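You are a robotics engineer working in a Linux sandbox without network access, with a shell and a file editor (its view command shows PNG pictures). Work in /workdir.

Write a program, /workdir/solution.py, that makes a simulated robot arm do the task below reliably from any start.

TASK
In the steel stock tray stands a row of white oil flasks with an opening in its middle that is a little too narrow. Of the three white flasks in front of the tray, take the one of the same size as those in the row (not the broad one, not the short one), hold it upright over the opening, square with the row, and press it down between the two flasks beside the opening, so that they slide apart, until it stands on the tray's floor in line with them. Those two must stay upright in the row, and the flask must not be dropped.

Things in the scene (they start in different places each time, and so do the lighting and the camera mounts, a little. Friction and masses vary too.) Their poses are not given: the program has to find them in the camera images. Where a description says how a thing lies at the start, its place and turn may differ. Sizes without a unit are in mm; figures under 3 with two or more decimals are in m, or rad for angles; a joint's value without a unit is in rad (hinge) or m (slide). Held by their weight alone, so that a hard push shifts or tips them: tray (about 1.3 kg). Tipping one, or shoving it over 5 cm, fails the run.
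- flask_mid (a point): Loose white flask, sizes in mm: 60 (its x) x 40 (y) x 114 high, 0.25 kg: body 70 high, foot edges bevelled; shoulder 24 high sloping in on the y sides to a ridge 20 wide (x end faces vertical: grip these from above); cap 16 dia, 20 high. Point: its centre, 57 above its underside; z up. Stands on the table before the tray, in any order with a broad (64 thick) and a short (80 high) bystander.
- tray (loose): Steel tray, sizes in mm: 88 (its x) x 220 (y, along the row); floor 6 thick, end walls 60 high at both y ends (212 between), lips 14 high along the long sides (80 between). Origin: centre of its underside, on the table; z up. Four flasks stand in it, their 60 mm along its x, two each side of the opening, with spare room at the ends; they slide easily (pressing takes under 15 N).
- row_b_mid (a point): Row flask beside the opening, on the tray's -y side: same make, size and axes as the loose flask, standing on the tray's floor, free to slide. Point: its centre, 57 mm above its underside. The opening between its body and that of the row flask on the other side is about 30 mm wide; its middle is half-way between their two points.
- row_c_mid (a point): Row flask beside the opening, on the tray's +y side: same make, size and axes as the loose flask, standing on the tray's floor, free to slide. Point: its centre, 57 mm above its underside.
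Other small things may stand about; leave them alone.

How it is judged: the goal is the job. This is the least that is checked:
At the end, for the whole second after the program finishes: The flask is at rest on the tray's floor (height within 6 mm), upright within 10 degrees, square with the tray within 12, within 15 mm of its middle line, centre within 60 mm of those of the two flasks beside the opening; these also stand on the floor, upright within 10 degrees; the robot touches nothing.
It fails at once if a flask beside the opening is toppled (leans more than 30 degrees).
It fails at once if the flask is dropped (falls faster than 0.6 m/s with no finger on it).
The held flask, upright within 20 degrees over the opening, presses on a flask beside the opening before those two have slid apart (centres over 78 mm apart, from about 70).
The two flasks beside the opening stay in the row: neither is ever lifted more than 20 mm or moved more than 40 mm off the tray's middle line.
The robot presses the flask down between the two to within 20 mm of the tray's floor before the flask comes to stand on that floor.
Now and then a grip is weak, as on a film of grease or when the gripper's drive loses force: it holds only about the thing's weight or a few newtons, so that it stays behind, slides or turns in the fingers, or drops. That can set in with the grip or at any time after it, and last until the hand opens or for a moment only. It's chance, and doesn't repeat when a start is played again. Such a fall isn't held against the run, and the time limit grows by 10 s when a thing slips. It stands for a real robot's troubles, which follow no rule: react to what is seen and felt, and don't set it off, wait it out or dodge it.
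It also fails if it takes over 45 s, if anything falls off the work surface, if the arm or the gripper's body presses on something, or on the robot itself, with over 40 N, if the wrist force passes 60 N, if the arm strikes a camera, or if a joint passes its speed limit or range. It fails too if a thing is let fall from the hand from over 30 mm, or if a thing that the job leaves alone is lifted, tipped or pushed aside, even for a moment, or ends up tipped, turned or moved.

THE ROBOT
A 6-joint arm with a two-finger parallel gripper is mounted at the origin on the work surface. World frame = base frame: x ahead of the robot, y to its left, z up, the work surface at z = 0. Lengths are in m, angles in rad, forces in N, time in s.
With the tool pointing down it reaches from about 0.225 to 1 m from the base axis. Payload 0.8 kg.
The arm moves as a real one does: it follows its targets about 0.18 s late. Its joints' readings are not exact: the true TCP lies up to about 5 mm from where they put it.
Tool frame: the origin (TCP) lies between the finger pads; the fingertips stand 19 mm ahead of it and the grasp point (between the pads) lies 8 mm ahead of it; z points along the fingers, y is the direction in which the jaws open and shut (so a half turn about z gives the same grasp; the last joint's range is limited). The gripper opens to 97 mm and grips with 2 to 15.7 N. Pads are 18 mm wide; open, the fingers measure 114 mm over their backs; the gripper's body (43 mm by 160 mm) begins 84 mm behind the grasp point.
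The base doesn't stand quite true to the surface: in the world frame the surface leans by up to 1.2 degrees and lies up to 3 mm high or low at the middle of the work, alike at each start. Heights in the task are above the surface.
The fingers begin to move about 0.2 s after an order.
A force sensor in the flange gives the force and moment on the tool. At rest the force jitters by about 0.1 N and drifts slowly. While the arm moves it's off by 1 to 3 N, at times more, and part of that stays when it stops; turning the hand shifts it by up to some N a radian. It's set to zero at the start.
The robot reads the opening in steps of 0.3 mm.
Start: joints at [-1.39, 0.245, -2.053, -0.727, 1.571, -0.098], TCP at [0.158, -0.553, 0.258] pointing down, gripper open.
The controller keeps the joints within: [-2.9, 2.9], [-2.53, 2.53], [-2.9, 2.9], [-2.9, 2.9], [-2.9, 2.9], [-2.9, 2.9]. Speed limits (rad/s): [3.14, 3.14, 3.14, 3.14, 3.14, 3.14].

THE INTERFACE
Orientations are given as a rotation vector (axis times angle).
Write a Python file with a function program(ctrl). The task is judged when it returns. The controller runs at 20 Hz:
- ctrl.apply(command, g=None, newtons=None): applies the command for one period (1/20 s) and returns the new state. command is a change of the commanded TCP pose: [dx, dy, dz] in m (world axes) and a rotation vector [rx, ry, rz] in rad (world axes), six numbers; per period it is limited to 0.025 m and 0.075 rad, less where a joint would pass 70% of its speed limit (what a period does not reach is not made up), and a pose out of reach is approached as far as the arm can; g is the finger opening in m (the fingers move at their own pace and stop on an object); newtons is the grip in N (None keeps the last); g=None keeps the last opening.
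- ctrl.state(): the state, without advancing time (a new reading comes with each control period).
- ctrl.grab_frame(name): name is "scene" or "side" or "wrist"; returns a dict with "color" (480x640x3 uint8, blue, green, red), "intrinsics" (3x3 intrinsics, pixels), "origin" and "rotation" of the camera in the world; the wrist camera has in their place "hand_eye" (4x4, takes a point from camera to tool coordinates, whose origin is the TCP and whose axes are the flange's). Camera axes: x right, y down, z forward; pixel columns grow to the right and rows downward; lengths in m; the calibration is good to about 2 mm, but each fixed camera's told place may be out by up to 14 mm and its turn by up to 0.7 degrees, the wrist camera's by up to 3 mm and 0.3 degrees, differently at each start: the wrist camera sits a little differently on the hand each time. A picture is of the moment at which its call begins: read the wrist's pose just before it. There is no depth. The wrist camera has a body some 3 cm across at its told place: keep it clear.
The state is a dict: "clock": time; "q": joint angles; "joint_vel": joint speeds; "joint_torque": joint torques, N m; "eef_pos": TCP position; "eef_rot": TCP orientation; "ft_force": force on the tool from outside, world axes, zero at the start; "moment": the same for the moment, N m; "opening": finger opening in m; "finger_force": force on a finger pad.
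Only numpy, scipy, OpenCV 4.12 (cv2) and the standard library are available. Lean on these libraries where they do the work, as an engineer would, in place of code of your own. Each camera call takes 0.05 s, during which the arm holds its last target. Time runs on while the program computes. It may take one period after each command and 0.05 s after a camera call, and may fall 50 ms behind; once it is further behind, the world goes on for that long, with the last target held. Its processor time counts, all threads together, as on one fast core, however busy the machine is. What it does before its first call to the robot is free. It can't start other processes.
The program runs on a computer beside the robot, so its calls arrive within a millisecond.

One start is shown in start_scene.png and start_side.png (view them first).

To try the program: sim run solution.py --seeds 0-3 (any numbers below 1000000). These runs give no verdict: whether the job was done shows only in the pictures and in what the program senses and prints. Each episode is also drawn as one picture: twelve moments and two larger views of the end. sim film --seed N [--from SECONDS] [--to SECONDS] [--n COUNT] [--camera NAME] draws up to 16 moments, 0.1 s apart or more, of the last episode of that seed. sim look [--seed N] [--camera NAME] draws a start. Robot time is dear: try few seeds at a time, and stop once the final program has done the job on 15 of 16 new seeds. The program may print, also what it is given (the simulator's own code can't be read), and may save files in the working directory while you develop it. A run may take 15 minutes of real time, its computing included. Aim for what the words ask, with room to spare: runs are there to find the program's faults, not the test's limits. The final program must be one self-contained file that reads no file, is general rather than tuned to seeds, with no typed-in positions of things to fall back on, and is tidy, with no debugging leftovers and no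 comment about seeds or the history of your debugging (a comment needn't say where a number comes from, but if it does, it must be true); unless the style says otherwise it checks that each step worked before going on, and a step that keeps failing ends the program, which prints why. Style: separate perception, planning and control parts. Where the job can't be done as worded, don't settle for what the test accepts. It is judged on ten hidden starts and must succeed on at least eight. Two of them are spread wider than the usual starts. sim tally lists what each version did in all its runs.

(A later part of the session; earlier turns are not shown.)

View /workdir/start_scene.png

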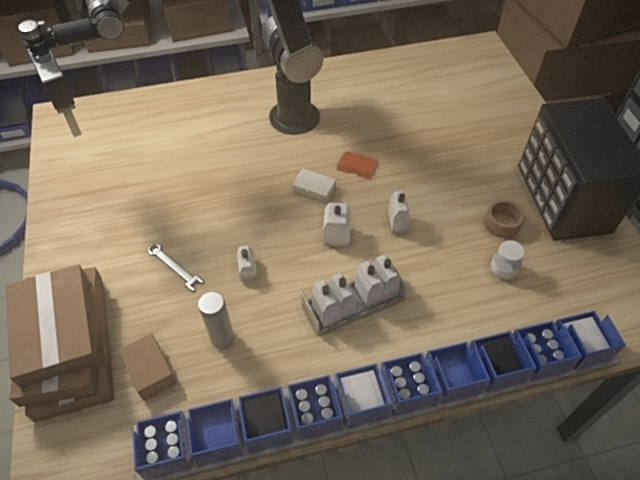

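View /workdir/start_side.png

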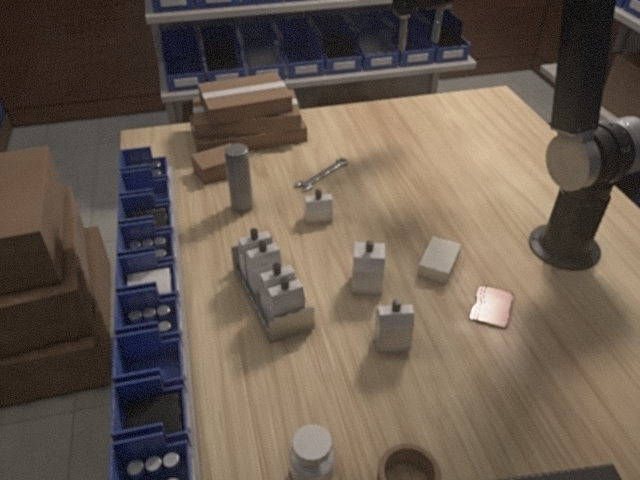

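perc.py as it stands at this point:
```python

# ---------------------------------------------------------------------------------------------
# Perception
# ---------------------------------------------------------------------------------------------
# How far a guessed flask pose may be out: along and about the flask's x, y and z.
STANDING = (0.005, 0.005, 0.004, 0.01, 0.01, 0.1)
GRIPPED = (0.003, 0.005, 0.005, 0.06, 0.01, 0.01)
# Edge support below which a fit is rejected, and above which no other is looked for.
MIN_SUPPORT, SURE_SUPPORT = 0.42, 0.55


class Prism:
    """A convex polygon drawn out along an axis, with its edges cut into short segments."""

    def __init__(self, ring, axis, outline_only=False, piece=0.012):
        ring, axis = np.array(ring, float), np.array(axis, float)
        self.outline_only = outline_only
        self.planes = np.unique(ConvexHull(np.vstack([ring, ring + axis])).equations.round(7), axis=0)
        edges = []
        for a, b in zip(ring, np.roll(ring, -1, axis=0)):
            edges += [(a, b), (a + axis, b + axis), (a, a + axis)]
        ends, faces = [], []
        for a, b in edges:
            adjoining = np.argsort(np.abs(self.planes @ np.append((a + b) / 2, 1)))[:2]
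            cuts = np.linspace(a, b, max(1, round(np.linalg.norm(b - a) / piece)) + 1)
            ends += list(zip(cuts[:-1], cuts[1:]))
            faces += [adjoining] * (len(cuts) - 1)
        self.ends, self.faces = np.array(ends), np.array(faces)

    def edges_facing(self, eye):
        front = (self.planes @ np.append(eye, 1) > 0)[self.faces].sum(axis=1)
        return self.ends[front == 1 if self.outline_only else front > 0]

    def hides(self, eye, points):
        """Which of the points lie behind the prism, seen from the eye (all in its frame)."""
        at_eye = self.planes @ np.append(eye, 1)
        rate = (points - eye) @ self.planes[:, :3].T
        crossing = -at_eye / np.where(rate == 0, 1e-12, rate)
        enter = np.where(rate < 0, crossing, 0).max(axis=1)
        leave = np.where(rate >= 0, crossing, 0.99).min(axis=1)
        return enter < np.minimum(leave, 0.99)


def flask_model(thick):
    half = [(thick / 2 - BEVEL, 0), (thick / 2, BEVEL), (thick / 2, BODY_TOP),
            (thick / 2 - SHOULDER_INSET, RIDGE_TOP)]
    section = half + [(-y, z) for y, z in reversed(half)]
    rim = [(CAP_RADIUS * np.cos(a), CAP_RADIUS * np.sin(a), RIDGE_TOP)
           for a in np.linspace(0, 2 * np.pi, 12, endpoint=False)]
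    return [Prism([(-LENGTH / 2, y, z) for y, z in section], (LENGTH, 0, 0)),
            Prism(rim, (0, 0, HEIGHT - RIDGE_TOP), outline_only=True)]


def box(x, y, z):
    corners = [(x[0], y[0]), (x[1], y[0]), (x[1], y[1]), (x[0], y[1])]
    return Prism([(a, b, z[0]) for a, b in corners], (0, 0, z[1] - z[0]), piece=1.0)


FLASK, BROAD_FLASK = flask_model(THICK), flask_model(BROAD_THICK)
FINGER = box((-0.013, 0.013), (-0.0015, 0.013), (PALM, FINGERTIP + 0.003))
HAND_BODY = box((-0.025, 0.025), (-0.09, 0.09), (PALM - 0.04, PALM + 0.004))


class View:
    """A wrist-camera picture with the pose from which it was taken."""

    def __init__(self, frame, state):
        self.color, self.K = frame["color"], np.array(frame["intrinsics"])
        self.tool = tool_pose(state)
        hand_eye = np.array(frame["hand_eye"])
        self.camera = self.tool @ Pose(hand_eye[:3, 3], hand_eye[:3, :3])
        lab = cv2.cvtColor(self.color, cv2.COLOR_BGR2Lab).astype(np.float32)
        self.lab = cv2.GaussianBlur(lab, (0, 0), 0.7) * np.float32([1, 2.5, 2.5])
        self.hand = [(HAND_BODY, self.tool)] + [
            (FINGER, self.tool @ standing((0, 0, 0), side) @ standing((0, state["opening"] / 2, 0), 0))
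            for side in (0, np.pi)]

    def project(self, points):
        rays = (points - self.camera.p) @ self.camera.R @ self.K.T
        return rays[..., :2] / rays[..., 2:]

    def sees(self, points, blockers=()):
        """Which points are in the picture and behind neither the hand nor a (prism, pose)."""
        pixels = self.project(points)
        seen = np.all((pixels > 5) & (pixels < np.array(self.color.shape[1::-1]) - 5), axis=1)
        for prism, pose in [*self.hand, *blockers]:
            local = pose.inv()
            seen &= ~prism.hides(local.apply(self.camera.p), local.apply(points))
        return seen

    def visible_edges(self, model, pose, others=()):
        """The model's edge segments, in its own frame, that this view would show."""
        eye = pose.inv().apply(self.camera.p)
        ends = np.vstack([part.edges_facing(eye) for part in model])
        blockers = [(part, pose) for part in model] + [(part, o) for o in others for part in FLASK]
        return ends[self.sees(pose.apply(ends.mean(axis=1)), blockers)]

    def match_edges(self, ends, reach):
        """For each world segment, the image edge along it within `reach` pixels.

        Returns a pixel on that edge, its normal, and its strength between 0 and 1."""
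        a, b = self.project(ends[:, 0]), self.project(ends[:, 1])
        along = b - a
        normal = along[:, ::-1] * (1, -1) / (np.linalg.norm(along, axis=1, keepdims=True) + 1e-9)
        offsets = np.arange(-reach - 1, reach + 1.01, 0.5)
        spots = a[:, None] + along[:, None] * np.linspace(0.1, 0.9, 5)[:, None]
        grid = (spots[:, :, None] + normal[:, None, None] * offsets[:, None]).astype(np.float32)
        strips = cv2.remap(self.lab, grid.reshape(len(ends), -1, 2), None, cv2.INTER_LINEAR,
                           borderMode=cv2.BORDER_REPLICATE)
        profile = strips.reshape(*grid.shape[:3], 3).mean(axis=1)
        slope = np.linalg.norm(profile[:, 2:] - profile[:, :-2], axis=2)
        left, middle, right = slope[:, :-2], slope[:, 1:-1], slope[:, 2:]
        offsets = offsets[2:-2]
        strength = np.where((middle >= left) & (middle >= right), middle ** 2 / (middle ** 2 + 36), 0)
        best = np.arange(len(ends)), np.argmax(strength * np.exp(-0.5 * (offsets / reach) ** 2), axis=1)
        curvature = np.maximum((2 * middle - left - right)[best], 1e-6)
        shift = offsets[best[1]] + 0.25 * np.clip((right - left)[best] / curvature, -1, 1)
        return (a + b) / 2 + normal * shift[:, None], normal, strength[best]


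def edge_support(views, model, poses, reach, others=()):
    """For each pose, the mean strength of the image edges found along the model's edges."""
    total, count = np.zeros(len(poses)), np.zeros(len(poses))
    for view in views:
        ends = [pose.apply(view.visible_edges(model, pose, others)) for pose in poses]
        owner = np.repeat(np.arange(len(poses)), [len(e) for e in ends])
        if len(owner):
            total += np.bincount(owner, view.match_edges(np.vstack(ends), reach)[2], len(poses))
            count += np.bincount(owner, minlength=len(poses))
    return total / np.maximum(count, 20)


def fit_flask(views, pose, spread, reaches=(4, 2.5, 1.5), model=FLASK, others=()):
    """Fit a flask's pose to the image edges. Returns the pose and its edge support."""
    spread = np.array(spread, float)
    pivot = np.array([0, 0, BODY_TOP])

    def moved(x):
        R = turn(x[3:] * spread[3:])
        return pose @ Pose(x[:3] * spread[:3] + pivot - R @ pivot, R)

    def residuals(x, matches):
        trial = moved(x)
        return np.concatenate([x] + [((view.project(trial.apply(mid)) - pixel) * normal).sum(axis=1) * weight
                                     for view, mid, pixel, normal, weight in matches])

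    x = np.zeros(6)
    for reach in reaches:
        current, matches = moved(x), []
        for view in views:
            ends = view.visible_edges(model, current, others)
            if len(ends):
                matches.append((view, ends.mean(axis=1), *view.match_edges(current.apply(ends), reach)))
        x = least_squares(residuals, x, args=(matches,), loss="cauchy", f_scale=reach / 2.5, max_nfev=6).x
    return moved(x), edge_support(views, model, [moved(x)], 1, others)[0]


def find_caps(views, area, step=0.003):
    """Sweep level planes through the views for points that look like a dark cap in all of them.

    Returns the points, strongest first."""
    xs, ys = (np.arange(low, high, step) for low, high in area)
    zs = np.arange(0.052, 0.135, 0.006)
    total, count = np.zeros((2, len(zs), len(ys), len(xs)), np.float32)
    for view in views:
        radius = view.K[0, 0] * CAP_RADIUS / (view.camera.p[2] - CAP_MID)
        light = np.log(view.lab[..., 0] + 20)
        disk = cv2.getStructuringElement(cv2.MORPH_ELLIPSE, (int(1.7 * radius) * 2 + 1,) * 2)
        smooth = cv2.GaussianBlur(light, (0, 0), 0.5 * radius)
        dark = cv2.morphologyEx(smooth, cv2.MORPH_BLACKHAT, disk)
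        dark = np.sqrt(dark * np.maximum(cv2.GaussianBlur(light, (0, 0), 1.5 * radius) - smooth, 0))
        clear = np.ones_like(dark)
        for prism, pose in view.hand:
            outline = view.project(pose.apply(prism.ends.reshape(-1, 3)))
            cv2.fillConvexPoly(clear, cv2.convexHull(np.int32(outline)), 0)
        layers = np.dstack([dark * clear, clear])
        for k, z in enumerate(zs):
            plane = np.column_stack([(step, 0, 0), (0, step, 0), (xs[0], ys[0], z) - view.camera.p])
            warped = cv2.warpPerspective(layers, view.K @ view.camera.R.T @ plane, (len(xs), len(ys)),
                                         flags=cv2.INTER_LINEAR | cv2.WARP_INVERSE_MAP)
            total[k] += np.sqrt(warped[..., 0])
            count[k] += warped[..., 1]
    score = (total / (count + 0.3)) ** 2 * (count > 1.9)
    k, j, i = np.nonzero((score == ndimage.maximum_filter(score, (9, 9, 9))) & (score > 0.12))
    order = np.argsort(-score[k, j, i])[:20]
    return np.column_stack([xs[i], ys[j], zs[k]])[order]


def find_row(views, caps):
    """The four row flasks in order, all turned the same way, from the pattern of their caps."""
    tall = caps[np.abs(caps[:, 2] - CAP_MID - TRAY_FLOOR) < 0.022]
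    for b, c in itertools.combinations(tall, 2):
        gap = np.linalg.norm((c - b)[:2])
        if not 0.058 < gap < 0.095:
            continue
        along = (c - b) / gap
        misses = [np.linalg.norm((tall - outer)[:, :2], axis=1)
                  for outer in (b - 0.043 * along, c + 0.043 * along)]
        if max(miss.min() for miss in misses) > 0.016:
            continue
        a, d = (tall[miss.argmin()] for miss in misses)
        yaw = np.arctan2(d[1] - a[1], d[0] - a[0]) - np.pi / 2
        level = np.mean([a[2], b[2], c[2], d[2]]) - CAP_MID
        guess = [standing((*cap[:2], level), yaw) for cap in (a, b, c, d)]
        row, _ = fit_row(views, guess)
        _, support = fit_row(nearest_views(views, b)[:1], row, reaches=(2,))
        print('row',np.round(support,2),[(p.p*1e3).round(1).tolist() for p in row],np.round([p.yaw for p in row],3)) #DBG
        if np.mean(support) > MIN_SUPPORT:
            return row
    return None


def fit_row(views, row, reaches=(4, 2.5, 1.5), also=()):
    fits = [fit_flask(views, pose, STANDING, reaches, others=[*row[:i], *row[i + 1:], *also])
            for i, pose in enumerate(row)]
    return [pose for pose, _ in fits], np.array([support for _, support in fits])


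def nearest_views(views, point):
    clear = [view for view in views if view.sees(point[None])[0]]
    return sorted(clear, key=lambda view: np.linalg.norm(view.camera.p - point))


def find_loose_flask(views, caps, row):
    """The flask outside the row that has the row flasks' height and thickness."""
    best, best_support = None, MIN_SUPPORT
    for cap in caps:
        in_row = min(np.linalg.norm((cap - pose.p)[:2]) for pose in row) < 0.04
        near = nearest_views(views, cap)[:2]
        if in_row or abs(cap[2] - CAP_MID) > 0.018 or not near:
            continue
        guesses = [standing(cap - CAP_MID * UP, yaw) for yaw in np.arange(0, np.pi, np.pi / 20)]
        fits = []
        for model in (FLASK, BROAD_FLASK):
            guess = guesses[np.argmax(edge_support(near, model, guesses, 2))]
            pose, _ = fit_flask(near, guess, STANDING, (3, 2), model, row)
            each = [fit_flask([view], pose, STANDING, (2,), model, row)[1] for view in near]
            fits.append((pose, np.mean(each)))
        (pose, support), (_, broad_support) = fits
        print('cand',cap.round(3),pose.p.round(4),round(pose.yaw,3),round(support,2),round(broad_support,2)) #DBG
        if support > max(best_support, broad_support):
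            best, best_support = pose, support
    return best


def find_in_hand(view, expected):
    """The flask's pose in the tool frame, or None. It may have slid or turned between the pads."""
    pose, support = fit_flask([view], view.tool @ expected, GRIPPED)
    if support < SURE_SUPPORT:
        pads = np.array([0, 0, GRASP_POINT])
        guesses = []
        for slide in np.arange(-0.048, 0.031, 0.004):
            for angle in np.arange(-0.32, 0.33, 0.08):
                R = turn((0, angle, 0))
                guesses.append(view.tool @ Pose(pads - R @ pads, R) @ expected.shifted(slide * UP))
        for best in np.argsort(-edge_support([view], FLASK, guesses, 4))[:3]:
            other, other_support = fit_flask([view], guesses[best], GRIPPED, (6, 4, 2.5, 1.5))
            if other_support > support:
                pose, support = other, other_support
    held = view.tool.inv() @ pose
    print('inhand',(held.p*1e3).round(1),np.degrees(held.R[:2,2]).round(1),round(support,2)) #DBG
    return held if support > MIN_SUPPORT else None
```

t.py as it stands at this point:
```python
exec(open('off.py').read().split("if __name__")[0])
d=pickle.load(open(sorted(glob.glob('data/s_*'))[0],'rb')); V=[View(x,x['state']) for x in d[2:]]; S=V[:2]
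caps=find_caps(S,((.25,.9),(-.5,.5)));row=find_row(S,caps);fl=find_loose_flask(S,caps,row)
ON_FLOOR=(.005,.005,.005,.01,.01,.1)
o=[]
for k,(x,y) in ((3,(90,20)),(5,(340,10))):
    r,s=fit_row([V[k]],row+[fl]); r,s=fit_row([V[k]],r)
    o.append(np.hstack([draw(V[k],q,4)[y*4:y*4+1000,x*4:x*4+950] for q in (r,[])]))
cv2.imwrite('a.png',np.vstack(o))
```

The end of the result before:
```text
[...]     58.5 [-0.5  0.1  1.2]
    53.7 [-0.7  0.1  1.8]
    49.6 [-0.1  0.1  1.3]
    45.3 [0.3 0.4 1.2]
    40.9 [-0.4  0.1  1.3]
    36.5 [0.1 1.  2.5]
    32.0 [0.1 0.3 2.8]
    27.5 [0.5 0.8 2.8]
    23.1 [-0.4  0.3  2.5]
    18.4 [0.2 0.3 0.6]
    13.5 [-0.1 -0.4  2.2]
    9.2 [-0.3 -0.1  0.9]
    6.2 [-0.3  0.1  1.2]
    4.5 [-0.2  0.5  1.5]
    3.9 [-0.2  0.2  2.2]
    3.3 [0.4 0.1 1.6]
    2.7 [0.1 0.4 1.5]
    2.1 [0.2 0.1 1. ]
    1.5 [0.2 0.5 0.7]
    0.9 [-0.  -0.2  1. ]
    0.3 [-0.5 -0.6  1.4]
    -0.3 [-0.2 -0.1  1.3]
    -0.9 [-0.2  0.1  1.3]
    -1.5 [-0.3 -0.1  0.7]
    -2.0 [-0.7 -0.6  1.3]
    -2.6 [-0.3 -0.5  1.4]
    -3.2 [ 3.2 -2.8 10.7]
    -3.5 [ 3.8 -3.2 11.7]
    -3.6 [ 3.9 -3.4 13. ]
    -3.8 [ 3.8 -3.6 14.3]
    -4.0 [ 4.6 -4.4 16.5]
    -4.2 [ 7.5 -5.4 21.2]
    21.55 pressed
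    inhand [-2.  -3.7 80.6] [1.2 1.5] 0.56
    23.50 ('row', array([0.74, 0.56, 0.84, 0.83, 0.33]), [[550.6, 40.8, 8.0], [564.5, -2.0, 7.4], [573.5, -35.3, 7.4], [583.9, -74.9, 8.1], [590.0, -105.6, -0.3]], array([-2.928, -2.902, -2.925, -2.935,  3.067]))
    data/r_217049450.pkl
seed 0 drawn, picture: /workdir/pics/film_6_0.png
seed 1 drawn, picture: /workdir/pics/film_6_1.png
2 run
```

```bash
cd /workdir; cat > sh.py <<'E'
import pickle,sys,cv2,numpy as np
S,F=pickle.load(open(sys.argv[1],'rb')); im=[cv2.putText(f['color'].copy(),'%d %.1f'%(i,s['clock']),(5,25),0,.8,(0,0,255),2) for i,(f,s) in enumerate(F)]
if len(sys.argv)>2: im=[im[int(i)] for i in sys.argv[2:]]
while len(im)%3: im.append(im[0]*0)
cv2.imwrite('m.png',np.vstack([np.hstack(im[i:i+3]) for i in range(0,len(im),3)]))
E
python3 sh.py data/r_217046849.pkl
```

View /workdir/m.png

View /workdir/pics/film_6_1.png

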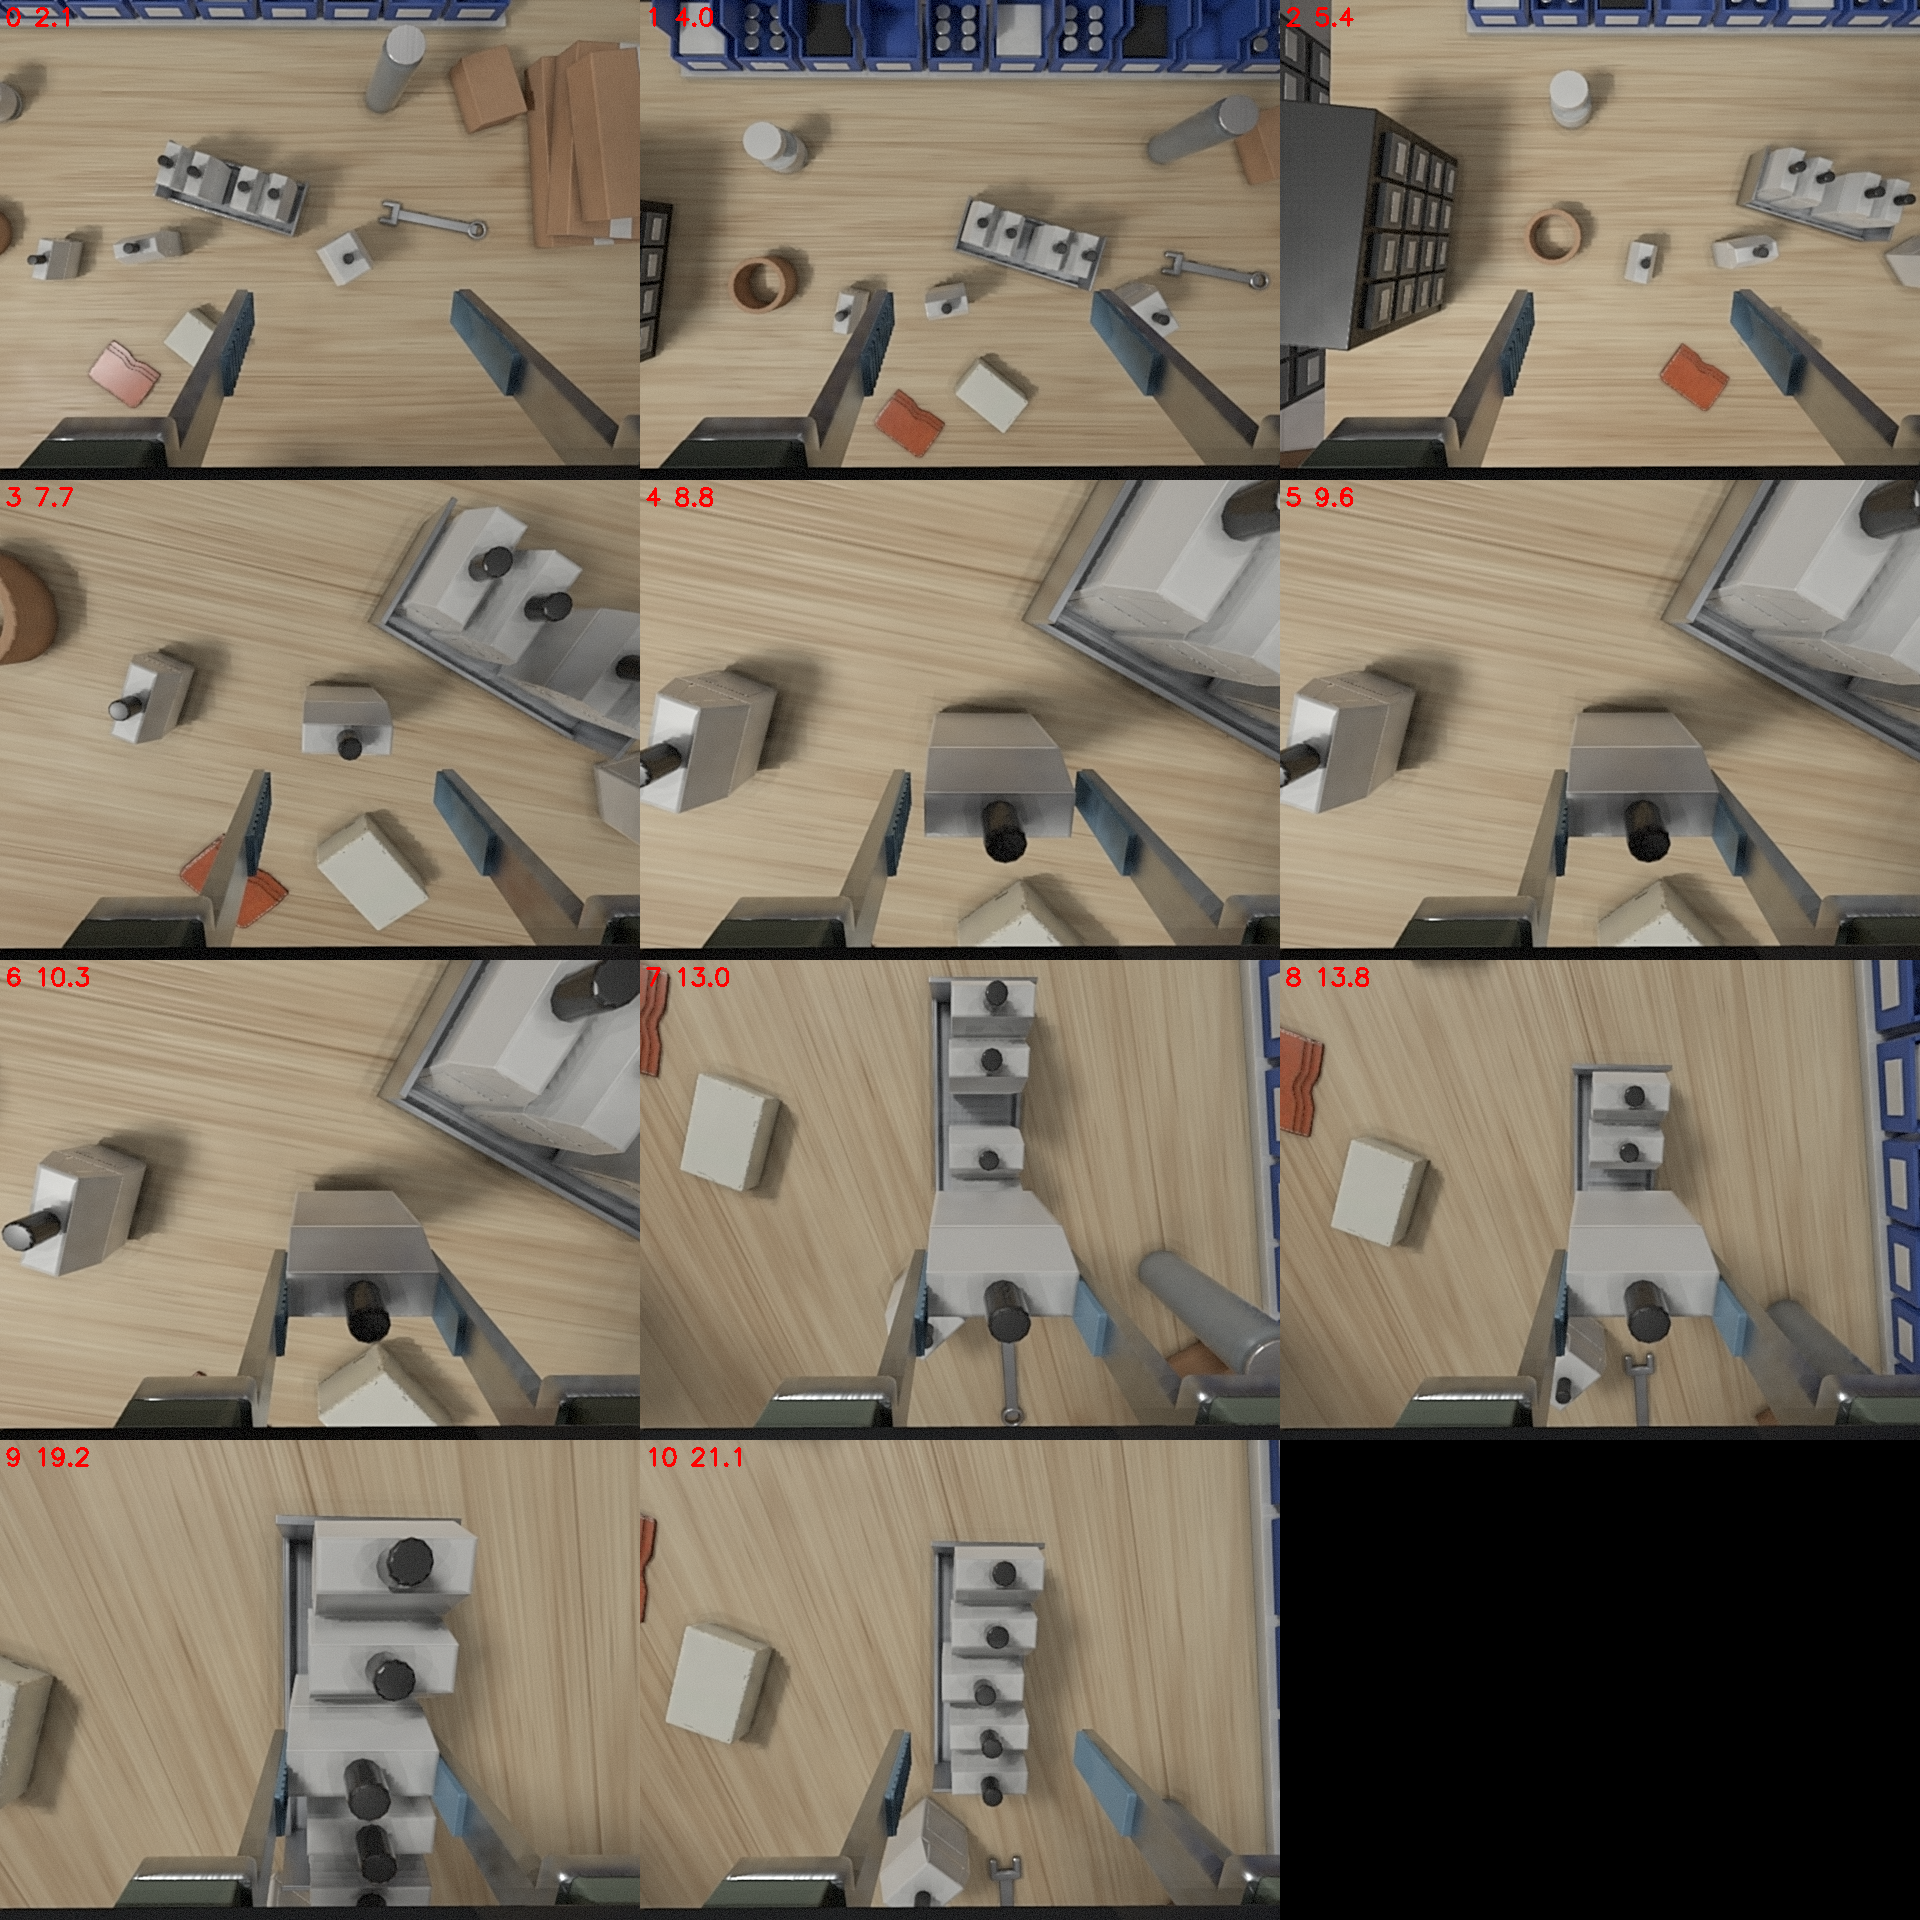

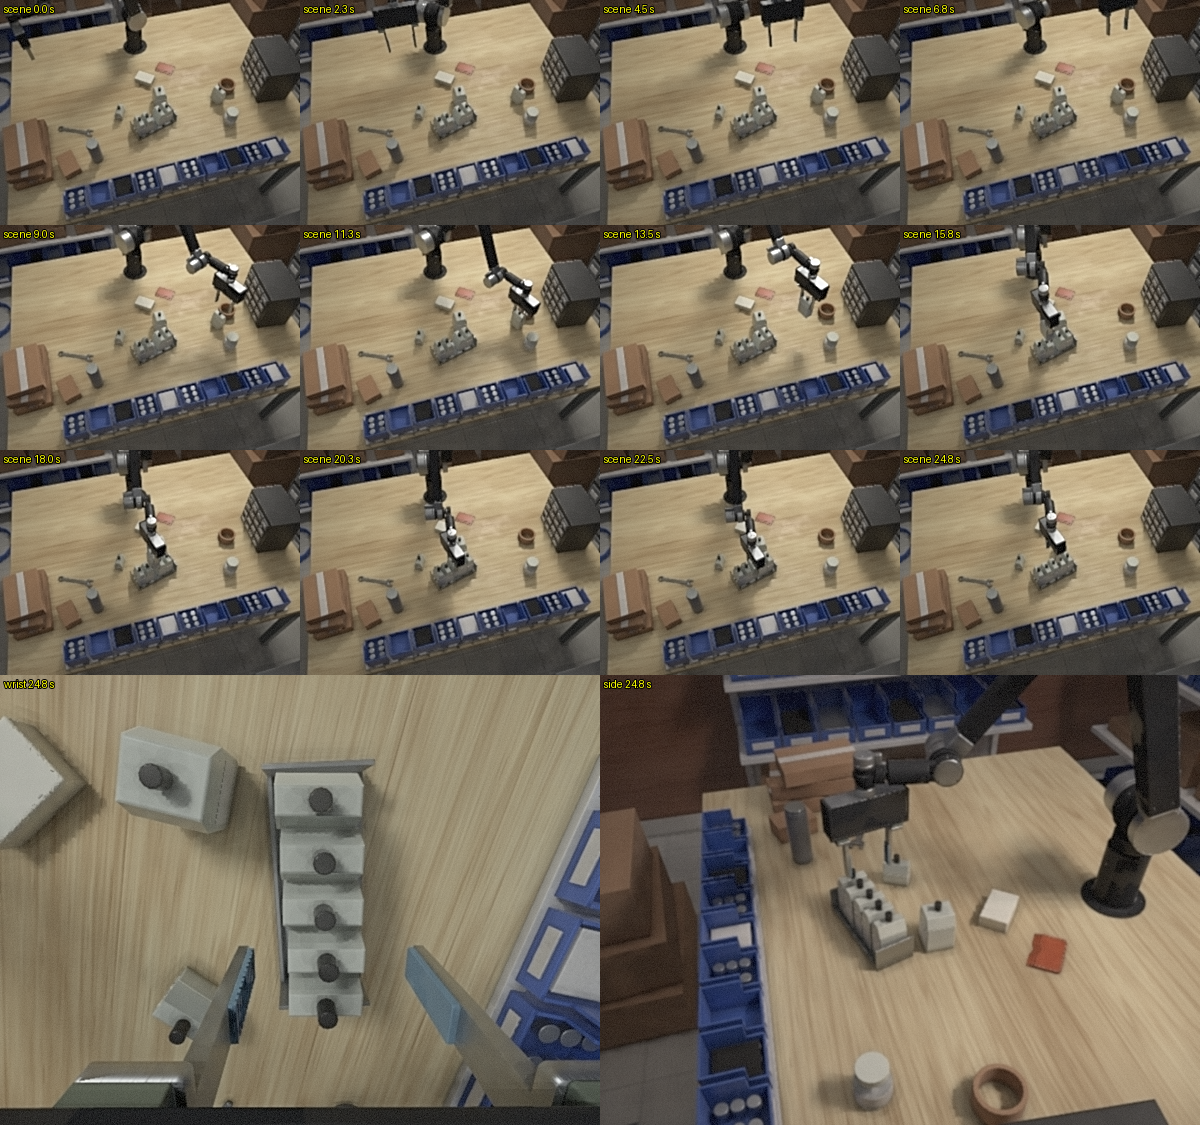

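```bash
cd /workdir; python3 - <<'E'
s=open('perc.py').read()
a=s.index("def fit_flask"); b=s.index("def find_caps")
s=s[:a]+'''def fit_flask(views, pose, spread, reaches=(3, 2, 1.5), model=FLASK, others=()):
    """Fit a flask's pose to the image edges. Returns the pose and its edge support."""
    spread = np.array(spread, float)
    pivot = np.array([0, 0, BODY_TOP])

    def moved(x):
        R = turn(x[3:] * spread[3:])
        return pose @ Pose(x[:3] * spread[:3] + pivot - R @ pivot, R)

    def residuals(x, matches, scale):
        trial, terms = moved(x), [x]
        for view, middle, pixel, normal, strength in matches:
            miss = ((view.project(trial.apply(middle)) - pixel) * normal).sum(axis=1)
            terms.append(strength * scale * np.arcsinh(miss / scale))
        return np.concatenate(terms)

    x = np.zeros(6)
    for reach in reaches:
        current, matches = moved(x), []
        for view in views:
            ends = view.visible_edges(model, current, others)
            if len(ends):
                matches.append((view, ends.mean(axis=1), *view.match_edges(current.apply(ends), reach)))
        x = least_squares(residuals, x, args=(matches, reach / 3), max_nfev=6).x
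    return moved(x), edge_support(views, model, [moved(x)], 1, others)[0]


def align(view, poses, span, others=()):
    """Shift a group of flasks as one, by up to `span` along their x and y, onto the image edges."""
    ends = np.vstack([pose.apply(view.visible_edges(FLASK, pose, [*poses[:i], *poses[i + 1:], *others]))
                      for i, pose in enumerate(poses)])
    if not len(ends):
        return poses
    shift = np.zeros(3)
    for axis in (0, 1, 0):
        trials = shift + np.arange(-span, span + 1e-6, 0.001)[:, None] * poses[0].R[:, axis]
        strength = view.match_edges((ends + trials[:, None, None]).reshape(-1, 2, 3), 1.5)[2]
        shift = trials[strength.reshape(len(trials), -1).mean(axis=1).argmax()]
    return [pose.shifted(shift) for pose in poses]


'''+s[b:]
s=s.replace("def fit_row(views, row, reaches=(4, 2.5, 1.5), also=()):","def fit_row(views, row, reaches=(3, 2, 1.5), also=()):")
s=s.replace("STANDING = (0.005, 0.005, 0.004,","STANDING = (0.005, 0.005, 0.003,")
open('perc.py','w').write(s)
E
cat > t.py <<'E'
exec(open('off.py').read().split("if __name__")[0])
exec(open('rest.py').read())
o=[]
for n in ('data/r_217046849.pkl','data/r_217049450.pkl'):
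    S,F=pickle.load(open(n,'rb')); t=time.time(); V=[View(f,s) for f,s in F]; print((time.time()-t)/len(V))
    caps=find_caps(V[:3],SEARCH_AREA);row=find_row(V[:3],caps);fl=find_loose_flask(V[:3],caps,row)
    for k in (3,4):
        fl,s=fit_flask([V[k]],align(V[k],[fl],.012,row)[0],STANDING); print(fl.p.round(4),fl.yaw,s)
    held=V[4].tool.inv()@fl
    for k in (5,6,7,8,9): held=find_in_hand(V[k],held); h7=held if k==7 else None if k<7 else h7
    t=time.time();r=align(V[7],row,.014,[V[7].tool@h7]); print(time.time()-t)
    r,s=fit_row([V[7]],r,also=[V[7].tool@h7]); print(time.time()-t);print(np.round(s,2),[(p.p*1e3).round(1).tolist() for p in r],np.round([p.yaw for p in r],3))
    o.append(np.hstack([draw(V[7],r+[V[7].tool@h7],3)[:1200,700:1300],draw(V[8],r+[V[8].tool@h7],3)[:1200,700:1300],draw(V[4],[fl],3)[:1200,700:1400]]))
cv2.imwrite('a.png',np.vstack(o))
E
python3 t.py
```

View /workdir/a.png

```text
0.027456478639082474
row [0.77 0.7  0.7  0.69] [[558.2, 19.0, 9.7], [545.7, -19.4, 11.2], [524.2, -86.7, 9.2], [511.6, -126.3, 9.4]] [2.831 2.842 2.83  2.858]
cand [0.442 0.064 0.106] [0.439  0.0673 0.0021] 1.766 0.7 0.42
cand [0.796 0.376 0.094] [ 0.7956  0.3768 -0.0104] 2.086 0.29 0.31
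[4.389e-01 6.270e-02 1.000e-04] 1.7523384835805813 0.7658211425427468
[0.4388 0.0615 0.0009] 1.7523287758532833 0.8189883015372537
inhand [-1.8  2.2 82.4] [ 1.5 -0.5] 0.85
inhand [-0.3  2.2 82. ] [ 0.7 -0.5] 0.82
inhand [-0.1  0.9 81.4] [0.9 0.2] 0.71
inhand [-0.1  0.8 81.4] [0.9 0.2] 0.78
inhand [-2.4  0.5 81.7] [2.4 0.4] 0.68
0.049402475357055664
0.1519451141357422
[0.74 0.74 0.68 0.26] [[560.9, 15.3, 9.3], [547.2, -23.6, 10.2], [525.5, -91.1, 8.7], [515.7, -131.4, 9.3]] [2.844 2.835 2.842 2.867]
0.026129635897549717
row [0.82 0.73 0.56 0.54] [[555.1, 41.9, 10.8], [568.5, 2.4, 10.9], [584.0, -65.4, 14.9], [594.5, -104.4, 13.5]] [-2.877 -2.885 -2.855 -2.869]
cand [0.52  0.334 0.094] [ 0.5187  0.334  -0.0076] 0.368 0.64 0.39
cand [0.448 0.037 0.106] [0.4479 0.0374 0.004 ] 0.331 0.4 0.74
cand [0.559 0.487 0.112] [0.5582 0.4875 0.0082] 2.709 0.22 0.24
cand [ 0.799 -0.137  0.088] [ 0.8001 -0.1392 -0.0157] 2.218 0.3 0.25
[ 0.5192  0.3265 -0.006 ] 0.34002204780368317 0.585606994962489
[ 0.5196  0.3265 -0.0037] 0.3336518050673785 0.562799942899834
inhand [ 0.9 -2.5 81.4] [-0.4  0.4] 0.61
inhand [ 0.1 -2.6 80.9] [0.2 0.4] 0.58
inhand [-0.7 -2.4 81. ] [0.6 0.3] 0.75
inhand [-0.8 -2.3 80.8] [0.7 0.3] 0.75
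inhand [-2.2 -2.7 80.2] [1.5 0.8] 0.52
0.05076026916503906
0.1560666561126709
[0.78 0.7  0.53 0.34] [[555.6, 36.4, 9.2], [568.5, -3.0, 10.5], [585.1, -69.8, 14.8], [595.9, -111.4, 13.9]] [-2.882 -2.883 -2.864 -2.895]
```

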